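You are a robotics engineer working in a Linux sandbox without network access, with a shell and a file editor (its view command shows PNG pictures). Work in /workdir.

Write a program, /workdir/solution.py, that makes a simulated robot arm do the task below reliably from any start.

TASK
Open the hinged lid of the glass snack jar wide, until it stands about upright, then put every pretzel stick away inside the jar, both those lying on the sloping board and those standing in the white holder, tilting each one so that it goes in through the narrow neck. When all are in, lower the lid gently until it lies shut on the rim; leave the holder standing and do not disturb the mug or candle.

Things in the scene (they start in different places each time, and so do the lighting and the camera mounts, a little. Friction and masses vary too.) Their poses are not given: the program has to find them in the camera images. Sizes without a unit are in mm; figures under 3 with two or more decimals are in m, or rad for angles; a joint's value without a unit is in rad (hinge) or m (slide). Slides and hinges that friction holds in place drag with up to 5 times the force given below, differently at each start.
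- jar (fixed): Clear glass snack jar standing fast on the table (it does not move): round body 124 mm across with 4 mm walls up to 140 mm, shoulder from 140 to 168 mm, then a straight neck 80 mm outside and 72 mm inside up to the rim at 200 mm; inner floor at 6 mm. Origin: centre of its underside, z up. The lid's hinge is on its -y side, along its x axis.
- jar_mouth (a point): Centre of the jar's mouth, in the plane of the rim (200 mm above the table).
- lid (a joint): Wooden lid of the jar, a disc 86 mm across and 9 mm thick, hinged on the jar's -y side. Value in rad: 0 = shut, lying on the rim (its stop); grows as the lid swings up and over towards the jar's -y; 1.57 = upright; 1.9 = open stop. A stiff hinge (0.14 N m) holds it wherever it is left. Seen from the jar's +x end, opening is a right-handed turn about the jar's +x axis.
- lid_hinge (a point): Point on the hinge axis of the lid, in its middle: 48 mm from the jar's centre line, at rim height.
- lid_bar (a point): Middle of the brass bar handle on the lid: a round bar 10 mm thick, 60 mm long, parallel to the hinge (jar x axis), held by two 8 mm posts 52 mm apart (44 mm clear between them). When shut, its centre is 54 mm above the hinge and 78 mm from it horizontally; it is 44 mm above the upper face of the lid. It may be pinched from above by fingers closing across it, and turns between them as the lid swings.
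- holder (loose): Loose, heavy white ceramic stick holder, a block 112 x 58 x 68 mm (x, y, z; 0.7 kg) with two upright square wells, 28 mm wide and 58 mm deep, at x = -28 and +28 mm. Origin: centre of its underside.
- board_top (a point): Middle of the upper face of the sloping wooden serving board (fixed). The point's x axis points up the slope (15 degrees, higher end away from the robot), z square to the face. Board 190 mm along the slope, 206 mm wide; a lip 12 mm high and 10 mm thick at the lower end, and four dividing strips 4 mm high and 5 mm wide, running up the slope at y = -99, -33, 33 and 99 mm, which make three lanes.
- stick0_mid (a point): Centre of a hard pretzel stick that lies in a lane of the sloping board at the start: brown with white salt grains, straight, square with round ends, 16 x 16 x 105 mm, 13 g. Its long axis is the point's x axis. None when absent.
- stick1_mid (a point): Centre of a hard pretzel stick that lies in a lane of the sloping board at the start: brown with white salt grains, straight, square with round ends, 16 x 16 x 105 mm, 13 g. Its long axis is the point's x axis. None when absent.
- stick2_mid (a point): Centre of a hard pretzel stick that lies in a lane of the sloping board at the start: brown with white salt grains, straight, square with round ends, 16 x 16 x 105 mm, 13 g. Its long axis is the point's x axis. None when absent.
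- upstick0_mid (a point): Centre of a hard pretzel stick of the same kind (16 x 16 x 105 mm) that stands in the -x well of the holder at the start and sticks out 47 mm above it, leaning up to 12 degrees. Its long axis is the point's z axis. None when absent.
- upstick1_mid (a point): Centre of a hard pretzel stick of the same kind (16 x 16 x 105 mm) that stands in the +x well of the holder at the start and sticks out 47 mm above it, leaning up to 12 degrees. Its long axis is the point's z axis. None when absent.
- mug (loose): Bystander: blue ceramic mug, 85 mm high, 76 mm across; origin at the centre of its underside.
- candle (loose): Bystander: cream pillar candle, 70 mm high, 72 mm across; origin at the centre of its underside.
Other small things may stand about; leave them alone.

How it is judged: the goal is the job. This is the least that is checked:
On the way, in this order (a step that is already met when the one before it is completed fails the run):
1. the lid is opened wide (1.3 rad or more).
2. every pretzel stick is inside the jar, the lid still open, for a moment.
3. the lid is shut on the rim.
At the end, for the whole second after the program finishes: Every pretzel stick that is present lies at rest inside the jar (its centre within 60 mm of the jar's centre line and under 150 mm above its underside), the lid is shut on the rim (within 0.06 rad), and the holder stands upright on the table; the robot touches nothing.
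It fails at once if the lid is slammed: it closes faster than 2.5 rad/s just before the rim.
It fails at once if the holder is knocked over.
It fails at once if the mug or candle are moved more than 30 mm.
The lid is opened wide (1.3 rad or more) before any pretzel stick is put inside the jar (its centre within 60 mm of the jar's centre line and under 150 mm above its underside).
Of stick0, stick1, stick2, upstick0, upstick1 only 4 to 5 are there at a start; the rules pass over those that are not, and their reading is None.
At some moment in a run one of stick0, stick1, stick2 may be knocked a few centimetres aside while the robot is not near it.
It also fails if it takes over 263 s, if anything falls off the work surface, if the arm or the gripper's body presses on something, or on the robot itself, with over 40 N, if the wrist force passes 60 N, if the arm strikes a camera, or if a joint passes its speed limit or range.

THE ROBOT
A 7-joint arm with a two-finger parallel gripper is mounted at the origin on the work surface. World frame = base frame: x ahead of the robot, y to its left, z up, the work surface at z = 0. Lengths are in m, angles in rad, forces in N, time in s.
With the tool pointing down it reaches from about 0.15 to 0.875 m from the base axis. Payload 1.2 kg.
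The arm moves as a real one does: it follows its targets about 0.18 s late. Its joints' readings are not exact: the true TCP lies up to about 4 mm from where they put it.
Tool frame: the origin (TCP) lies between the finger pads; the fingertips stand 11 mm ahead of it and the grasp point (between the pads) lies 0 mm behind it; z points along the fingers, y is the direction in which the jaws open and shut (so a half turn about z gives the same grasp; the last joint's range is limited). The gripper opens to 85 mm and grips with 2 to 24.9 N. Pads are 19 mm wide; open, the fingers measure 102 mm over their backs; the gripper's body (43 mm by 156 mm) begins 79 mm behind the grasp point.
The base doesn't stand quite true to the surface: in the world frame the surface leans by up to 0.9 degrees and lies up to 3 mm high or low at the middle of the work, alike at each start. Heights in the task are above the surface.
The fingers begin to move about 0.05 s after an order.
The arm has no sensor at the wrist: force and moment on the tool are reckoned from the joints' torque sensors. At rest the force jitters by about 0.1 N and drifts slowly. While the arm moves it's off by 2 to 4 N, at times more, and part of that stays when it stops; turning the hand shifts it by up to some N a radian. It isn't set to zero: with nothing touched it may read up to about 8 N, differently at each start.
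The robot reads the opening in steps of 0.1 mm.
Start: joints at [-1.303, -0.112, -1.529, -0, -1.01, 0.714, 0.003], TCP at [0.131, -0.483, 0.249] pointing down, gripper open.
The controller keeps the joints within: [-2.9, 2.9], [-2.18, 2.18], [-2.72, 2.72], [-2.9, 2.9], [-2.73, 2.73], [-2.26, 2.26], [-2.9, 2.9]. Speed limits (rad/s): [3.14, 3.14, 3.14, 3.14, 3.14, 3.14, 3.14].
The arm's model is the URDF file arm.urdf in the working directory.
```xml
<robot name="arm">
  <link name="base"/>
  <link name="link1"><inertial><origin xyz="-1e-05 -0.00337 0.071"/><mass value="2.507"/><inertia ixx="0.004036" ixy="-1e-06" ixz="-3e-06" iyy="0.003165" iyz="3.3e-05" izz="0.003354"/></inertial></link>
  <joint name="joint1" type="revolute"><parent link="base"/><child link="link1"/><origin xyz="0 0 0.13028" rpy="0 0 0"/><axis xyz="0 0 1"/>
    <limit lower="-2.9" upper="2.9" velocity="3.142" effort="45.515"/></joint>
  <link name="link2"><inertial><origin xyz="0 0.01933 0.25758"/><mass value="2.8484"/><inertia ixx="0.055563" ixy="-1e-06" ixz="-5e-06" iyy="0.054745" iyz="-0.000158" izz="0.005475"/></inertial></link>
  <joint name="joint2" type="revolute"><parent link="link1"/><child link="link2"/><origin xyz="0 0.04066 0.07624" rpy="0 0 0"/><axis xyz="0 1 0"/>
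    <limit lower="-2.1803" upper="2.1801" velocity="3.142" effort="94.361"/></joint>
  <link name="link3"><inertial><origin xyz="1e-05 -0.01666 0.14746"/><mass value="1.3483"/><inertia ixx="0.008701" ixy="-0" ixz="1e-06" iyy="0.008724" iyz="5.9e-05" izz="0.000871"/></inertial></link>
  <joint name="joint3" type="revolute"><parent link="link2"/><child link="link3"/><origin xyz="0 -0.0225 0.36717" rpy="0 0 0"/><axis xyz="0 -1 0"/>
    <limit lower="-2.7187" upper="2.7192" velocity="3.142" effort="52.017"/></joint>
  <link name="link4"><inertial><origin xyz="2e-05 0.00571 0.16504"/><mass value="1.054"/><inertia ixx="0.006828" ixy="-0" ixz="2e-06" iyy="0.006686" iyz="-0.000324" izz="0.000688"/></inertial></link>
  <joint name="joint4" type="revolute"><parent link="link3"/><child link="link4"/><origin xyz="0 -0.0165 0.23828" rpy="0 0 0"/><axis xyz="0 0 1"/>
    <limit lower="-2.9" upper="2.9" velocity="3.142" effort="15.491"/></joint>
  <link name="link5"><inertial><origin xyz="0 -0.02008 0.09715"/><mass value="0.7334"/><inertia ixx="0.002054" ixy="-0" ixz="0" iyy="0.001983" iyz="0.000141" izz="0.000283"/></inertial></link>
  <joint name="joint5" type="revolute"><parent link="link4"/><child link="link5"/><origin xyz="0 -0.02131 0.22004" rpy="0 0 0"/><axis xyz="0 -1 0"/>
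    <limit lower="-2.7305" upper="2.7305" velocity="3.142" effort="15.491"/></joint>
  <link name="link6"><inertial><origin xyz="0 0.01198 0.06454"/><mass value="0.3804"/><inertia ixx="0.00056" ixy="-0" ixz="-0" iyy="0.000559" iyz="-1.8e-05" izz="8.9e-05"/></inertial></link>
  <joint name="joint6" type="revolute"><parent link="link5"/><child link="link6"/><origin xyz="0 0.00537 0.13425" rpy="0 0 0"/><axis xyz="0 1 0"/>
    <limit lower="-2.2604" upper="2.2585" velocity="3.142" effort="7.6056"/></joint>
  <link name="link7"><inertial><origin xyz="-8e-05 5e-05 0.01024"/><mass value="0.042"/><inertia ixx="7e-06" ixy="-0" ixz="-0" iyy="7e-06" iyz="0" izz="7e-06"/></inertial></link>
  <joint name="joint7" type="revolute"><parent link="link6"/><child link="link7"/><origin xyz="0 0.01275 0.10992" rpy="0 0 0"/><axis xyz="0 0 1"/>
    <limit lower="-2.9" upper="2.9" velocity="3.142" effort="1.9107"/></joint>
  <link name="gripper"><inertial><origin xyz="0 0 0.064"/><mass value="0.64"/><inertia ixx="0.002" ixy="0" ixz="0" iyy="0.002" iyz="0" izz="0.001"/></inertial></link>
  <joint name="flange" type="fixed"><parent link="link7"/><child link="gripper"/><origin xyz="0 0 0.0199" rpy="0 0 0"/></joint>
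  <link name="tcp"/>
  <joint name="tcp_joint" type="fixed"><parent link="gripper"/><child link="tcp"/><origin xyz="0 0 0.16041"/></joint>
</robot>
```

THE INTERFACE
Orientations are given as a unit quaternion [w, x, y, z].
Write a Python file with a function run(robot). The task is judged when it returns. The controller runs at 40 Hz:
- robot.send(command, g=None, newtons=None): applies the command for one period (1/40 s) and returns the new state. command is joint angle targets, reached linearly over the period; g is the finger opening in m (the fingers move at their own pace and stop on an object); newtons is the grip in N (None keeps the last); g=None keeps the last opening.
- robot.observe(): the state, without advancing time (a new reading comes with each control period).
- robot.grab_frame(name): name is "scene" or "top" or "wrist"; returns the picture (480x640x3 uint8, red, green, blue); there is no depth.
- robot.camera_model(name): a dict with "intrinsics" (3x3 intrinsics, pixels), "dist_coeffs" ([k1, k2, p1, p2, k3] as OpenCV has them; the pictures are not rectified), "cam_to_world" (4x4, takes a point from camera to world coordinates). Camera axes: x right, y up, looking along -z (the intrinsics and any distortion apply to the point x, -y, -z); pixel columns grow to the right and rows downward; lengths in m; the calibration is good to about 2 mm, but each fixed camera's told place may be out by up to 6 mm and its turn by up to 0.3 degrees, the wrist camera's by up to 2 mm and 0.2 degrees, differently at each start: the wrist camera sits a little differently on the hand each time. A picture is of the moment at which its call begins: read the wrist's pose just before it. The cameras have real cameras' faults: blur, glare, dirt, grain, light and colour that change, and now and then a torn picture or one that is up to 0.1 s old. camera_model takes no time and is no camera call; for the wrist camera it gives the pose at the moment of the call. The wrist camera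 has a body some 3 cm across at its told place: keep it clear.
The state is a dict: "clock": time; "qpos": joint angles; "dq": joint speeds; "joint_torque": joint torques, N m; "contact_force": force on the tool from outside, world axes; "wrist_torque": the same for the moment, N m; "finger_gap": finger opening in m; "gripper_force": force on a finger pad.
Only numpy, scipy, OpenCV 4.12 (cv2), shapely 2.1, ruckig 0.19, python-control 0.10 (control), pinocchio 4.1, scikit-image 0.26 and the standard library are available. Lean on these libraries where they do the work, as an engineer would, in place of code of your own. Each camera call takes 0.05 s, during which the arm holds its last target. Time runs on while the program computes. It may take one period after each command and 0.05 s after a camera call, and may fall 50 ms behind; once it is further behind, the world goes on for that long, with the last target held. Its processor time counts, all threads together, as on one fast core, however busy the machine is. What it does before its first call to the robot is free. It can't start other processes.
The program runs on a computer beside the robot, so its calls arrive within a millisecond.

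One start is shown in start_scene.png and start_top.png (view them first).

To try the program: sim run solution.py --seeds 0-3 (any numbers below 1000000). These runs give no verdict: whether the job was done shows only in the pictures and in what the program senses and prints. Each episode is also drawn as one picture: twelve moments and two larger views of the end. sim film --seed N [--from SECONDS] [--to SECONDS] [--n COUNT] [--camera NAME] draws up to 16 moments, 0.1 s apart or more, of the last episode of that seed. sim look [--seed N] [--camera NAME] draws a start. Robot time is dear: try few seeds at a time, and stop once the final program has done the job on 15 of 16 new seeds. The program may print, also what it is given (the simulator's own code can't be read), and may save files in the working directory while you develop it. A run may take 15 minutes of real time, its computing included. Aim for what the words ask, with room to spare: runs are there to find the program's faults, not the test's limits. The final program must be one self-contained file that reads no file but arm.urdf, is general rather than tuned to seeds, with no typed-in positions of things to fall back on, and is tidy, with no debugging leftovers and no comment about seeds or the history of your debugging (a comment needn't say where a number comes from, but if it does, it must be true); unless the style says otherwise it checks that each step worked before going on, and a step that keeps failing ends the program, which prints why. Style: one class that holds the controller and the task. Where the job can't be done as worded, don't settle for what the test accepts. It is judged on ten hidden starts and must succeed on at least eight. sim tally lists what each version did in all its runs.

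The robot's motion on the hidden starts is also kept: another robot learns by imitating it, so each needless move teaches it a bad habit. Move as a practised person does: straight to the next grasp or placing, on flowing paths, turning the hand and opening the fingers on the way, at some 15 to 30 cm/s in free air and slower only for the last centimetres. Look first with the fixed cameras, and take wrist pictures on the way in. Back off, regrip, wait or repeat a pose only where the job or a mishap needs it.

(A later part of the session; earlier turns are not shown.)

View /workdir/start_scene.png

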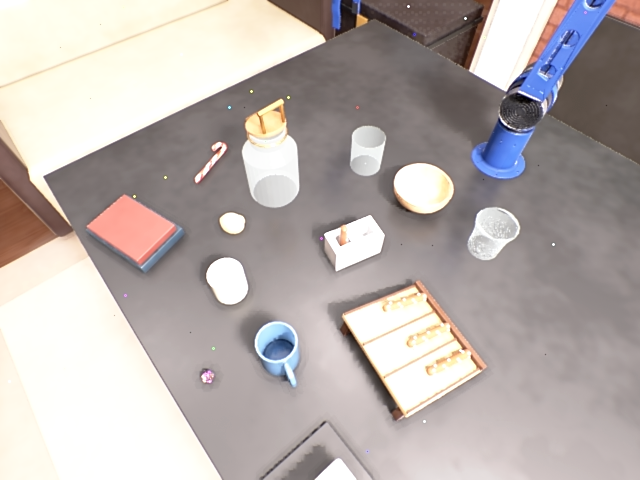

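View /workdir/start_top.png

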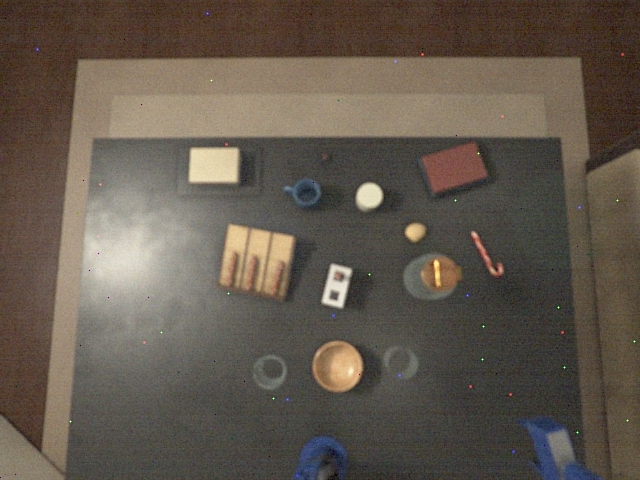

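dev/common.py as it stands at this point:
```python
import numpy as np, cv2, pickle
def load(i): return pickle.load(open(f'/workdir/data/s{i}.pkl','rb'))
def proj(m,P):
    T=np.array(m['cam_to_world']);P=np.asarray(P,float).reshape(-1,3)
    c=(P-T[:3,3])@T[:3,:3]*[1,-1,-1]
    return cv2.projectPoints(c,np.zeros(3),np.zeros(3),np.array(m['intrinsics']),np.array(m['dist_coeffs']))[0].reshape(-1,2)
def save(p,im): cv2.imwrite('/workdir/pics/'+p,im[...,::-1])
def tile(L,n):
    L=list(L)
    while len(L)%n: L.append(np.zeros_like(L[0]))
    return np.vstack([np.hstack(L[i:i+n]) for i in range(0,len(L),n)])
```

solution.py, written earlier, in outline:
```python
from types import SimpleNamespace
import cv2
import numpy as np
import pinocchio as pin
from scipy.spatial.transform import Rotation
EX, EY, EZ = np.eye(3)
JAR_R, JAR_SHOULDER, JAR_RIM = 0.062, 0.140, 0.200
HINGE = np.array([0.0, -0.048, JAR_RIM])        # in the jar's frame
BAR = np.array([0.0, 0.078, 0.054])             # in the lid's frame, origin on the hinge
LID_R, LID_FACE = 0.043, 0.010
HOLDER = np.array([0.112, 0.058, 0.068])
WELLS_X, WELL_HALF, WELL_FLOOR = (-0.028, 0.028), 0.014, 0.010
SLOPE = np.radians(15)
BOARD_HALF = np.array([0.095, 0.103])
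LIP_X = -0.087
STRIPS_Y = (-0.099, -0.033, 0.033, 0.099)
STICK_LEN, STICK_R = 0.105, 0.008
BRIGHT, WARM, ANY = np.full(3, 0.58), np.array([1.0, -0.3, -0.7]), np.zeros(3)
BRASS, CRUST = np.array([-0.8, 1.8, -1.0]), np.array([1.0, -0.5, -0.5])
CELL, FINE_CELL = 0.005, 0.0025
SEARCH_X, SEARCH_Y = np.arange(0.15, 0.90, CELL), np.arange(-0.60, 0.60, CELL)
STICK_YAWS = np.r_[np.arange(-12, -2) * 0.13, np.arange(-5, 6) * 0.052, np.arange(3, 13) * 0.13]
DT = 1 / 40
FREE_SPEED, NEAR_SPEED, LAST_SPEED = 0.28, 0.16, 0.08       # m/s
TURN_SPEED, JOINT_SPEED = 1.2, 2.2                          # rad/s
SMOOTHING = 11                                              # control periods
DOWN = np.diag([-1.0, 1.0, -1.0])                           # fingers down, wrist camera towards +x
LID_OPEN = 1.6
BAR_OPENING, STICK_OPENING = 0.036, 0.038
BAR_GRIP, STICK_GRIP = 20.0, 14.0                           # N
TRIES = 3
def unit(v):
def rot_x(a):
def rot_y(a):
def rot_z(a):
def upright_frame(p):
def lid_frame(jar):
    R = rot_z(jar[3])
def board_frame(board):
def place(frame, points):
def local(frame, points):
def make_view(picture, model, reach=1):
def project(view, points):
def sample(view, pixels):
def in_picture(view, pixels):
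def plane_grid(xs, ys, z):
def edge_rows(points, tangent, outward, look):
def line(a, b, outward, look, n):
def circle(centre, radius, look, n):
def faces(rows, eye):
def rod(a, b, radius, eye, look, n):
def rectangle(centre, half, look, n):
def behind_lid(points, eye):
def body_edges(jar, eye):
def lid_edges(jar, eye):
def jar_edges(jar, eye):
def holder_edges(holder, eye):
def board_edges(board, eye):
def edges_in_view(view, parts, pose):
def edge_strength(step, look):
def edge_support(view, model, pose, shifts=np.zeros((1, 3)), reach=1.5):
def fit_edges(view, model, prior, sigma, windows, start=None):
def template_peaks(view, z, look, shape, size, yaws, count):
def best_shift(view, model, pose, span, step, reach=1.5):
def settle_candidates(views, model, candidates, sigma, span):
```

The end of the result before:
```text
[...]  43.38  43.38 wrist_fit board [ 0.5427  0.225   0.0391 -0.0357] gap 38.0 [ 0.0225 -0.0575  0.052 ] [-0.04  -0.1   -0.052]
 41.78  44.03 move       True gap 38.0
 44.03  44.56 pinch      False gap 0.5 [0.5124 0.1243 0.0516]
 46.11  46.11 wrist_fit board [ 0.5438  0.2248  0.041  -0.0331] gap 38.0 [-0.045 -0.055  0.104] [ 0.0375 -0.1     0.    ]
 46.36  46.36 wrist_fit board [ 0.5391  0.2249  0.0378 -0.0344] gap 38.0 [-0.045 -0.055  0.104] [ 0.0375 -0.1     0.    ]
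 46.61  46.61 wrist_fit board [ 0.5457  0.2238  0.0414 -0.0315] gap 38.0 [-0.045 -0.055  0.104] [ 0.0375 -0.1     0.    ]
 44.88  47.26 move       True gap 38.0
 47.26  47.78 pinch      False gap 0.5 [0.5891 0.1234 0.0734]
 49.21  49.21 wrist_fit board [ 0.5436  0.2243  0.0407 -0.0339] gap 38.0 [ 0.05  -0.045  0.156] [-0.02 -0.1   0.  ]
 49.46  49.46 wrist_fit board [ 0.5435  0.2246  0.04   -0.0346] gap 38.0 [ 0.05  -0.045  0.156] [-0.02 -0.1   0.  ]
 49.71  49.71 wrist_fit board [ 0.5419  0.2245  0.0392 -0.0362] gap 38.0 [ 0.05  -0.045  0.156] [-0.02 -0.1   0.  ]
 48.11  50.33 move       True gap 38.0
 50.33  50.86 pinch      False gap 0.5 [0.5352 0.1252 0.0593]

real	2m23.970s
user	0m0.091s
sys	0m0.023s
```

View /workdir/pics/film_18_1.png

```bash
cd /workdir/dev; cat > lidf.py <<'E'
import sys;sys.path.insert(0,'/workdir')
from common import *
from solution import *
np.set_printoptions(precision=1,suppress=True,linewidth=200)
m=pin.buildModelFromUrdf('../arm.urdf');dd=m.createData()
def fk(q): pin.framesForwardKinematics(m,dd,q);return dd.oMf[m.getFrameId('tcp')].translation.copy()
for s in sys.argv[1:]:
  d=pickle.load(open(f'../data/r{s}.pkl','rb'))
  for name in('open_lid','shut_lid'):
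    E=[e for e in d['ev'] if e[0]==name]
    if not E: continue
    e=E[0];t0=[x for x in d['ev'] if x[0]=='pinch' and e[1]<=x[1]<=e[2]][-1][1];jar=e[6];print(s,name,jar.round(4).tolist())
    for q,g,st in [l for l in d['log'] if t0<=l[2]['clock']<=e[2]][::3]:
        o=[]
        for qq in(q,st['qpos']):
            p=local(upright_frame(jar),fk(qq))-HINGE+.002*EZ;a=np.arctan2(p[2],p[1]);o+=[f'{a-np.arctan2(54,78):.3f} r{np.hypot(*p[1:])*1e3:.1f}']
        f=st['contact_force']@rot_z(jar[3])
        print(f"{st['clock']:.2f}",*o,f,'xrt',f@rot_x(a),round(st['finger_gap']*1e3,1),round(st['gripper_force'],1))
E
python lidf.py 1 2; python - <<'E'
from common import *
d=pickle.load(open('../data/r2.pkl','rb'))
S=[p for p in d['pics'] if p[0]=='scene'];W=[p for p in d['pics'] if p[0]=='wrist' and p[1]>20]
save('a.png',tile([S[k][3] for k in(4,7,10,13)]+[W[k][3] for k in (0,1,2,6,9)],3))
E
```

View /workdir/pics/a.png

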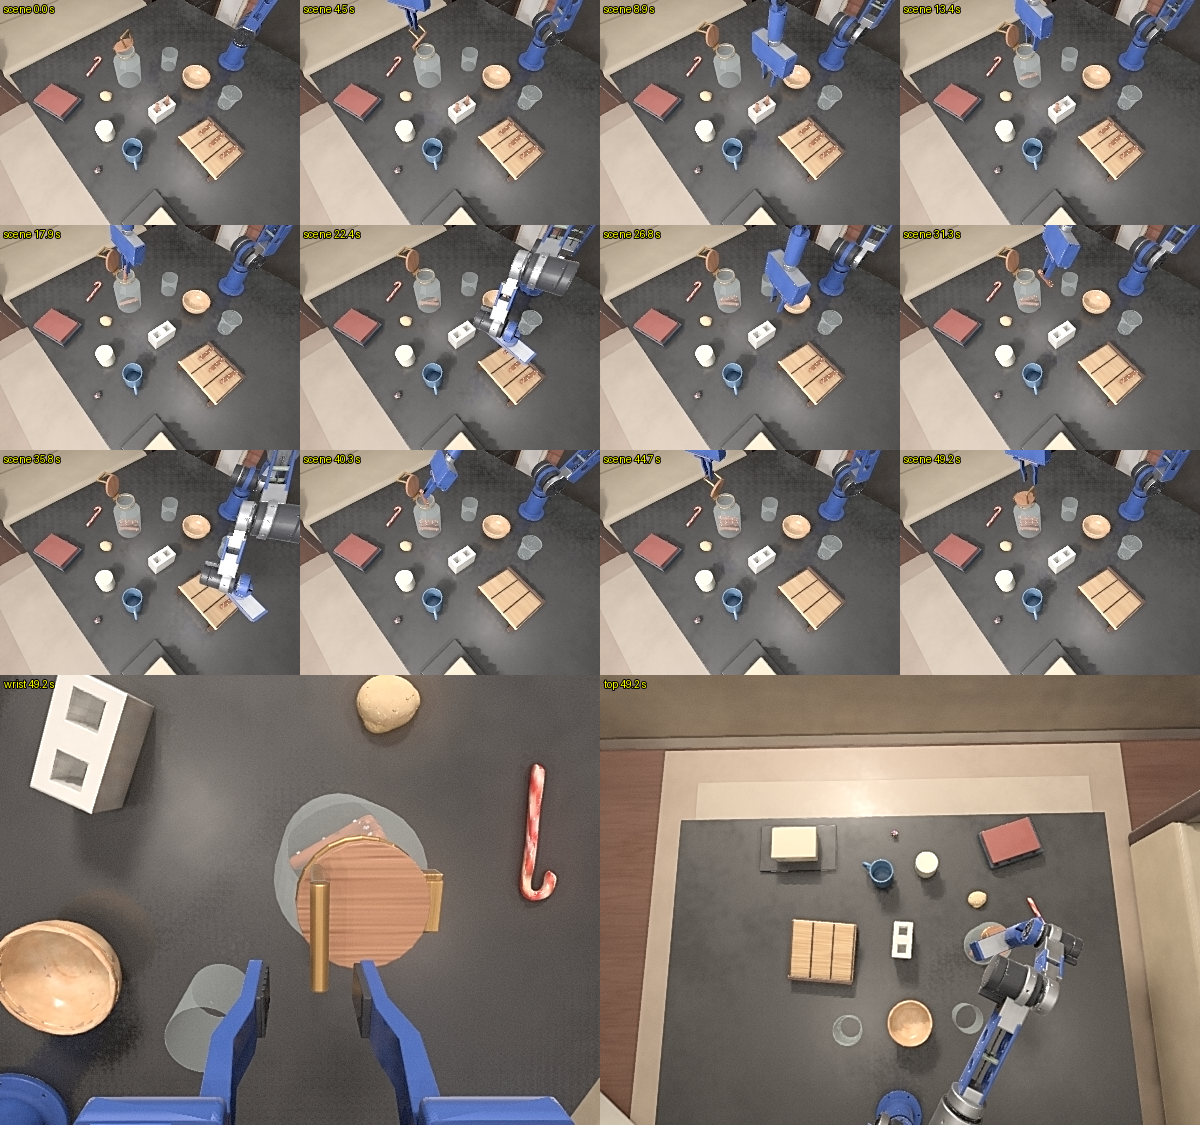

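```text
1 open_lid [0.5078, -0.2808, 0.0006, 0.3814, 1.6]
3.30 0.325 r94.9 0.354 r96.1 [1.7 3.9 0.4] xrt [ 1.7  2.6 -2.9] 36.0 0.0
3.38 0.325 r94.9 0.348 r94.2 [1.8 5.1 0.5] xrt [ 1.8  3.4 -3.9] 35.1 0.0
3.45 0.325 r94.9 0.341 r94.1 [2.1 5.1 0.9] xrt [ 2.1  3.7 -3.6] 28.0 0.0
3.52 0.325 r94.9 0.337 r94.4 [ 3.4  4.8 -0.2] xrt [ 3.4  2.7 -3.9] 18.8 0.0
3.60 0.325 r94.9 0.344 r93.9 [2.9 2.9 0.5] xrt [ 2.9  2.1 -2.1] 9.6 20.2
3.67 0.325 r94.9 0.344 r93.9 [ 2.3  2.8 -2.4] xrt [ 2.3 -0.3 -3.7] 9.5 20.0
3.75 0.338 r94.8 0.344 r93.9 [ 2.9  3.3 -2.9] xrt [ 2.9 -0.4 -4.4] 9.5 20.0
3.83 0.389 r94.6 0.344 r94.0 [ 3.   3.7 -4.1] xrt [ 3.  -1.2 -5.4] 9.5 20.0
3.90 0.470 r94.6 0.344 r94.0 [ 2.8  3.4 -4.6] xrt [ 2.8 -1.8 -5.4] 9.5 20.0
3.98 0.557 r94.6 0.345 r94.0 [ 1.7  4.2 -8.2] xrt [ 1.7 -4.2 -8.2] 9.6 20.0
4.05 0.644 r94.6 0.378 r94.1 [  1.7   5.5 -10.4] xrt [  1.7  -5.6 -10.3] 9.6 20.0
4.12 0.731 r94.6 0.432 r94.3 [-0.3  6.9 -8.5] xrt [ -0.3  -3.9 -10.2] 9.6 20.0
4.20 0.818 r94.6 0.517 r94.8 [-1.8  9.6 -4.2] xrt [ -1.8   0.3 -10.5] 9.6 20.0
4.28 0.905 r94.6 0.626 r95.4 [-0.5 11.4 -1.8] xrt [ -0.5   2.1 -11.3] 9.6 20.0
4.35 0.992 r94.6 0.719 r96.1 [-2.7 13.1 -1.8] xrt [ -2.7   1.4 -13.1] 9.6 20.0
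4.42 1.079 r94.6 0.805 r96.7 [-3.3 10.1  1.2] xrt [-3.3  2.8 -9.8] 9.6 20.0
4.50 1.166 r94.6 0.898 r97.3 [-1.5 10.2  3.5] xrt [-1.5  4.2 -9.9] 9.6 20.0
4.58 1.253 r94.6 1.001 r98.0 [ 0.  10.9  4.5] xrt [  0.    4.1 -11.1] 9.6 20.0
4.65 1.340 r94.6 1.104 r98.7 [-0.8  9.9  4.3] xrt [ -0.8   2.9 -10.4] 9.6 20.0
4.72 1.428 r94.6 1.192 r99.2 [-1.1 10.6  4.6] xrt [ -1.1   2.1 -11.4] 9.6 20.0
4.80 1.513 r94.6 1.280 r99.7 [0.4 9.6 6.1] xrt [  0.4   2.8 -11. ] 9.6 20.0
4.88 1.575 r94.8 1.364 r99.7 [-0.5  8.   6.2] xrt [-0.5  2.6 -9.8] 9.5 20.0
4.95 1.598 r94.9 1.445 r99.2 [-0.4  7.   3.8] xrt [-0.4  0.1 -8. ] 9.5 20.0
5.03 1.600 r94.9 1.509 r99.0 [0.4 8.3 4.5] xrt [ 0.4 -0.5 -9.4] 9.5 20.0
5.10 1.600 r94.9 1.558 r98.8 [0.8 8.6 4.9] xrt [ 0.8 -0.7 -9.9] 9.5 20.0
5.17 1.600 r94.9 1.584 r98.6 [-1.1  8.1  6.6] xrt [ -1.1   0.6 -10.4] 9.5 20.0
5.25 1.600 r94.9 1.594 r98.5 [-1.2  8.4  6.6] xrt [ -1.2   0.4 -10.6] 9.5 20.0
5.33 1.600 r94.9 1.597 r98.5 [-1.1  8.4  6.9] xrt [ -1.1   0.6 -10.8] 9.5 20.0
5.40 1.600 r94.9 1.598 r98.5 [-1.2  8.1  7. ] xrt [ -1.2   0.8 -10.7] 9.5 20.0
5.47 1.600 r94.9 1.602 r98.4 [-0.1  7.8 -0. ] xrt [-0.1 -4.7 -6.3] 10.5 0.2
5.55 1.600 r94.9 1.623 r98.9 [ 2.   3.7 -0.3] xrt [ 2.  -2.5 -2.7] 17.6 0.0
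5.62 1.600 r94.9 1.601 r96.3 [-0.   4.6 -0.6] xrt [-0.  -3.2 -3.3] 26.8 0.0
1 shut_lid [0.5063, -0.2803, -0.0011, 0.3584, 1.6041]
43.61 1.604 r94.9 1.579 r98.2 [ 2.6  4.1 -1.2] xrt [ 2.6 -3.4 -2.7] 36.0 0.0
43.68 1.604 r94.9 1.592 r96.4 [ 2.9  2.8 -0.5] xrt [ 2.9 -2.1 -2. ] 36.0 0.0
43.76 1.604 r94.9 1.599 r95.7 [ 2.5  2.8 -0.9] xrt [ 2.5 -2.3 -1.7] 30.8 0.0
43.83 1.604 r94.9 1.601 r95.5 [ 3.5  2.8 -0.1] xrt [ 3.5 -1.7 -2.2] 21.9 0.0
43.91 1.604 r94.9 1.613 r96.4 [2.1 2.7 0.4] xrt [ 2.1 -1.3 -2.4] 12.4 0.3
43.98 1.604 r94.9 1.622 r97.0 [ 1.6  2.6 -0.5] xrt [ 1.6 -2.  -1.7] 9.5 20.0
44.06 1.598 r94.8 1.622 r97.1 [ 1.8  2.1 -1.4] xrt [ 1.8 -2.4 -0.8] 9.5 20.0
44.13 1.562 r94.7 1.622 r97.1 [ 2.   1.6 -0.6] xrt [ 2.  -1.5 -0.9] 9.5 20.0
44.21 1.488 r94.6 1.618 r97.1 [ 3.1  0.9 -1.6] xrt [ 3.1 -1.8  0.2] 9.5 20.0
44.28 1.401 r94.6 1.591 r97.0 [ 5.  -0.7 -6.1] xrt [ 5.  -4.5  4.2] 9.5 20.0
44.36 1.314 r94.6 1.540 r97.1 [ 3.7 -1.8 -3.1] xrt [ 3.7 -1.6  3.2] 9.5 20.0
44.43 1.227 r94.6 1.458 r97.3 [ 3.8 -1.3 -2.8] xrt [ 3.8 -1.8  2.5] 9.5 20.0
44.51 1.140 r94.6 1.374 r97.4 [ 4.2 -2.6 -4.3] xrt [ 4.2 -3.   4.1] 9.5 20.0
44.58 1.053 r94.6 1.289 r97.6 [ 3.5 -2.1 -2.5] xrt [ 3.5 -1.7  2.8] 9.5 20.0
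44.66 0.966 r94.6 1.205 r97.8 [ 3.9 -2.8 -1.4] xrt [ 3.9 -0.6  3.1] 9.5 20.0
44.73 0.879 r94.6 1.122 r98.0 [ 2.9 -2.6  0. ] xrt [2.9 0.4 2.6] 9.5 20.0
44.81 0.791 r94.6 1.036 r98.2 [ 4.8 -3.1  1.9] xrt [4.8 2.1 2.9] 9.5 20.0
44.88 0.704 r94.6 0.944 r98.3 [ 2.7 -3.8  5.9] xrt [2.7 5.8 3.9] 9.5 20.0
44.96 0.617 r94.6 0.850 r98.5 [ 3.7 -2.9  6. ] xrt [3.7 5.7 3.6] 9.5 20.0
45.03 0.530 r94.6 0.760 r98.6 [ 2.5 -0.5  6.2] xrt [2.5 6.  1.7] 9.5 20.0
45.11 0.443 r94.6 0.666 r97.8 [ 1.9 -1.6  3.8] xrt [1.9 3.2 2.6] 9.5 20.0
45.18 0.356 r94.6 0.575 r97.1 [ 2.9 -0.2  4.7] xrt [2.9 4.3 1.9] 9.5 20.0
45.26 0.275 r94.6 0.485 r96.4 [ 3.  -0.9  3.9] xrt [3.  3.  2.6] 9.5 20.0
45.33 0.214 r94.7 0.400 r95.7 [ 4.4 -0.9  1.9] xrt [4.4 1.1 1.8] 9.5 20.0
45.41 0.178 r94.7 0.318 r95.7 [ 4.4 -1.1  3.1] xrt [4.4 1.8 2.7] 9.5 20.0
45.48 0.153 r94.7 0.252 r95.6 [ 3.4 -0.   1.6] xrt [3.4 1.2 1.1] 9.5 20.0
45.56 0.129 r94.7 0.204 r95.5 [ 3.6 -0.3  4.1] xrt [3.6 2.8 3. ] 9.5 20.0
45.63 0.106 r94.7 0.168 r95.5 [1.9 0.3 3.1] xrt [1.9 2.4 2. ] 9.5 20.0
45.71 0.082 r94.7 0.139 r95.4 [ 2.9 -1.   3.6] xrt [2.9 1.8 3.3] 9.5 20.0
45.78 0.058 r94.7 0.111 r95.4 [ 3.2 -0.5  3.5] xrt [3.2 1.9 3. ] 9.5 20.0
45.86 0.034 r94.7 0.085 r95.3 [2.7 0.8 4.6] xrt [2.7 3.5 3. ] 9.5 20.0
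45.93 0.011 r94.7 0.060 r95.3 [3.  2.9 5.2] xrt [3.  5.5 2.3] 9.5 20.0
46.01 -0.013 r94.7 0.046 r95.2 [0.5 1.2 7. ] xrt [0.5 5.2 4.9] 9.5 20.0
46.08 -0.036 r94.8 0.046 r95.2 [-1.1  1.8  9.2] xrt [-1.1  7.   6.2] 9.5 20.0
46.16 -0.053 r94.8 0.045 r95.2 [-1.1  0.5 11.7] xrt [-1.1  7.5  9. ] 9.5 20.0
46.23 -0.060 r94.9 0.044 r95.1 [-1.7 -0.3 13.4] xrt [-1.7  7.9 10.8] 9.5 20.0
46.31 -0.060 r94.9 0.044 r95.1 [-2.2 -0.2 15. ] xrt [-2.2  8.9 12. ] 9.5 20.0
46.38 -0.060 r94.9 0.044 r95.1 [-2.  -0.8 15.4] xrt [-2.   8.6 12.8] 9.5 20.0
46.46 -0.060 r94.9 0.044 r95.1 [-1.5 -0.6 15.5] xrt [-1.5  8.9 12.7] 9.5 20.0
46.53 -0.060 r94.9 0.044 r95.1 [-1.7 -0.8 15.6] xrt [-1.7  8.8 12.9] 9.5 20.0
46.61 -0.060 r94.9 0.044 r95.1 [-1.8 -1.  15.7] xrt [-1.8  8.7 13.1] 9.5 20.0
46.68 -0.060 r94.9 0.044 r95.1 [-1.9 -0.9 15.5] xrt [-1.9  8.7 12.9] 9.5 20.0
46.76 -0.060 r94.9 0.038 r95.0 [ 1.9 -0.6  6.2] xrt [1.9 3.2 5.3] 10.5 2.3
46.83 -0.060 r94.9 -0.021 r95.3 [ 4.  -0.6  1.9] xrt [4.  0.6 1.9] 17.6 1.6
46.91 -0.060 r94.9 -0.069 r97.8 [2.4 2.  0.8] xrt [ 2.4  2.2 -0.3] 26.9 0.4
46.98 -0.058 r95.0 -0.106 r99.4 [1.3 2.4 1. ] xrt [ 1.3  2.6 -0.3] 33.9 0.0
47.06 -0.029 r96.7 -0.119 r99.9 [ 1.5  3.  -0.1] xrt [ 1.5  2.6 -1.5] 35.6 0.0
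47.13 0.043 r101.8 -0.114 r99.7 [1.6 3.2 0.1] xrt [ 1.6  2.9 -1.4] 35.9 0.0
47.21 0.129 r109.3 -0.099 r101.1 [ 2.4  3.6 -3.2] xrt [ 2.4  1.6 -4.6] 36.0 0.0
47.28 0.205 r117.6 -0.029 r104.6 [ 3.2  4.8 -3.1] xrt [ 3.2  2.4 -5.2] 36.0 0.0
47.36 0.269 r126.4 0.072 r109.3 [ 1.3  4.6 -2.7] xrt [ 1.3  1.9 -4.9] 36.0 0.0
47.43 0.311 r133.2 0.170 r115.9 [ 2.4  3.2 -1. ] xrt [ 2.4  1.6 -3. ] 36.0 0.0
47.51 0.325 r135.8 0.241 r124.3 [ 3.4  3.3 -0.6] xrt [ 3.4  1.7 -2.8] 36.0 0.0
47.58 0.327 r136.0 0.293 r130.2 [ 2.4  2.6 -2.5] xrt [ 2.4 -0.3 -3.6] 36.0 0.0
47.66 0.327 r136.0 0.322 r133.0 [ 3.1  3.9 -2.5] xrt [ 3.1  0.4 -4.6] 36.0 0.0
2 open_lid [0.5019, -0.0456, 0.0001, -0.3141, 1.6]
3.71 0.158 r94.9 0.202 r96.0 [-0.8  1.4 -2. ] xrt [-0.8 -0.5 -2.4] 36.0 0.0
3.78 0.158 r94.9 0.181 r94.4 [-1.1  0.9 -0.9] xrt [-1.1 -0.  -1.3] 36.0 0.0
3.86 0.158 r94.9 0.173 r93.9 [-0.9  0.6 -0.3] xrt [-0.9  0.2 -0.6] 30.8 0.0
3.93 0.158 r94.9 0.168 r94.0 [-0.9  0.8 -0.3] xrt [-0.9  0.4 -0.8] 21.9 0.0
4.01 0.158 r94.9 0.166 r94.4 [-0.2  0.6 -0.7] xrt [-0.2 -0.1 -0.9] 12.4 0.0
4.08 0.158 r94.9 0.172 r93.7 [ 1.1 -0.1 -1.2] xrt [ 1.1 -0.9 -0.8] 9.5 20.0
4.16 0.163 r94.8 0.172 r93.7 [ 1.  -0.1 -1.3] xrt [ 1.  -1.  -0.9] 9.5 20.0
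4.23 0.200 r94.7 0.172 r93.7 [ 0.9 -0.1 -1.6] xrt [ 0.9 -1.2 -1.1] 9.5 20.0
4.31 0.274 r94.5 0.172 r93.7 [ 2.   0.2 -4.4] xrt [ 2.  -3.  -3.3] 9.5 20.0
4.38 0.361 r94.5 0.173 r93.8 [ 5.   2.1 -8.4] xrt [ 5.  -4.4 -7.5] 9.5 20.0
4.46 0.448 r94.5 0.197 r93.8 [  5.6   3.7 -11.3] xrt [  5.6  -5.6 -10.5] 9.5 20.0
4.53 0.535 r94.5 0.259 r93.8 [ 3.2  5.  -8.9] xrt [ 3.2 -3.6 -9.6] 9.5 20.0
4.61 0.622 r94.5 0.349 r94.0 [  4.2   5.5 -11.3] xrt [  4.2  -6.  -11. ] 9.5 20.0
4.68 0.709 r94.5 0.431 r94.2 [ 3.1  5.4 -8.4] xrt [ 3.1 -4.5 -9. ] 9.6 20.0
4.76 0.796 r94.5 0.513 r94.5 [ 2.1  8.3 -9.7] xrt [  2.1  -5.1 -11.7] 9.6 20.0
4.83 0.883 r94.5 0.595 r94.7 [ 2.3  8.6 -6.4] xrt [  2.3  -2.9 -10.3] 9.6 20.0
4.91 0.970 r94.5 0.677 r95.0 [ 1.1  8.8 -5.5] xrt [  1.1  -2.8 -10. ] 9.6 20.0
4.98 1.058 r94.5 0.760 r95.3 [ 1.3 10.  -3.6] xrt [  1.3  -1.5 -10.5] 9.6 20.0
5.06 1.145 r94.5 0.843 r95.7 [-0.1  8.7 -2.5] xrt [-0.1 -1.4 -8.9] 9.6 20.0
5.13 1.232 r94.5 0.929 r96.1 [-0.2  8.3 -3.1] xrt [-0.2 -2.8 -8.4] 9.6 20.0
5.21 1.319 r94.5 1.014 r96.4 [-2.   8.2 -1.3] xrt [-2.  -1.7 -8.1] 9.6 20.0
5.28 1.406 r94.5 1.098 r96.7 [-1.6  9.1  0. ] xrt [-1.6 -1.2 -9. ] 9.6 20.0
5.36 1.492 r94.5 1.182 r97.0 [-2.7  7.9  3.2] xrt [-2.7  1.4 -8.4] 9.6 20.0
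5.43 1.563 r94.7 1.266 r97.2 [-1.8  7.7  4.5] xrt [-1.8  2.  -8.7] 9.6 20.0
5.51 1.595 r94.8 1.347 r97.4 [-2.3  5.8  4.6] xrt [-2.3  2.1 -7.1] 9.6 20.0
5.58 1.600 r94.9 1.415 r97.0 [-2.5  6.3  3.7] xrt [-2.5  0.6 -7.3] 9.6 20.0
5.66 1.600 r94.9 1.455 r96.8 [-0.8  5.7  3.5] xrt [-0.8  0.4 -6.7] 9.6 20.0
5.73 1.600 r94.9 1.476 r96.6 [-0.3  5.1  4.3] xrt [-0.3  1.2 -6.5] 9.6 20.0
5.81 1.600 r94.9 1.484 r96.6 [-0.9  5.4  4.7] xrt [-0.9  1.4 -7. ] 9.6 20.0
5.88 1.600 r94.9 1.488 r96.6 [-0.8  5.3  4.7] xrt [-0.8  1.4 -6.9] 9.6 20.0
5.96 1.600 r94.9 1.489 r96.6 [-1.3  5.7  4.9] xrt [-1.3  1.4 -7.4] 9.6 20.0
6.03 1.600 r94.9 1.489 r96.6 [-1.4  5.9  4.8] xrt [-1.4  1.2 -7.5] 9.6 20.0
6.11 1.600 r94.9 1.518 r96.5 [-0.2  3.7 -1.6] xrt [-0.2 -3.3 -2.3] 14.9 0.3
6.18 1.600 r94.9 1.554 r96.7 [-0.3  2.8 -2.9] xrt [-0.3 -3.9 -0.7] 23.6 0.0
```

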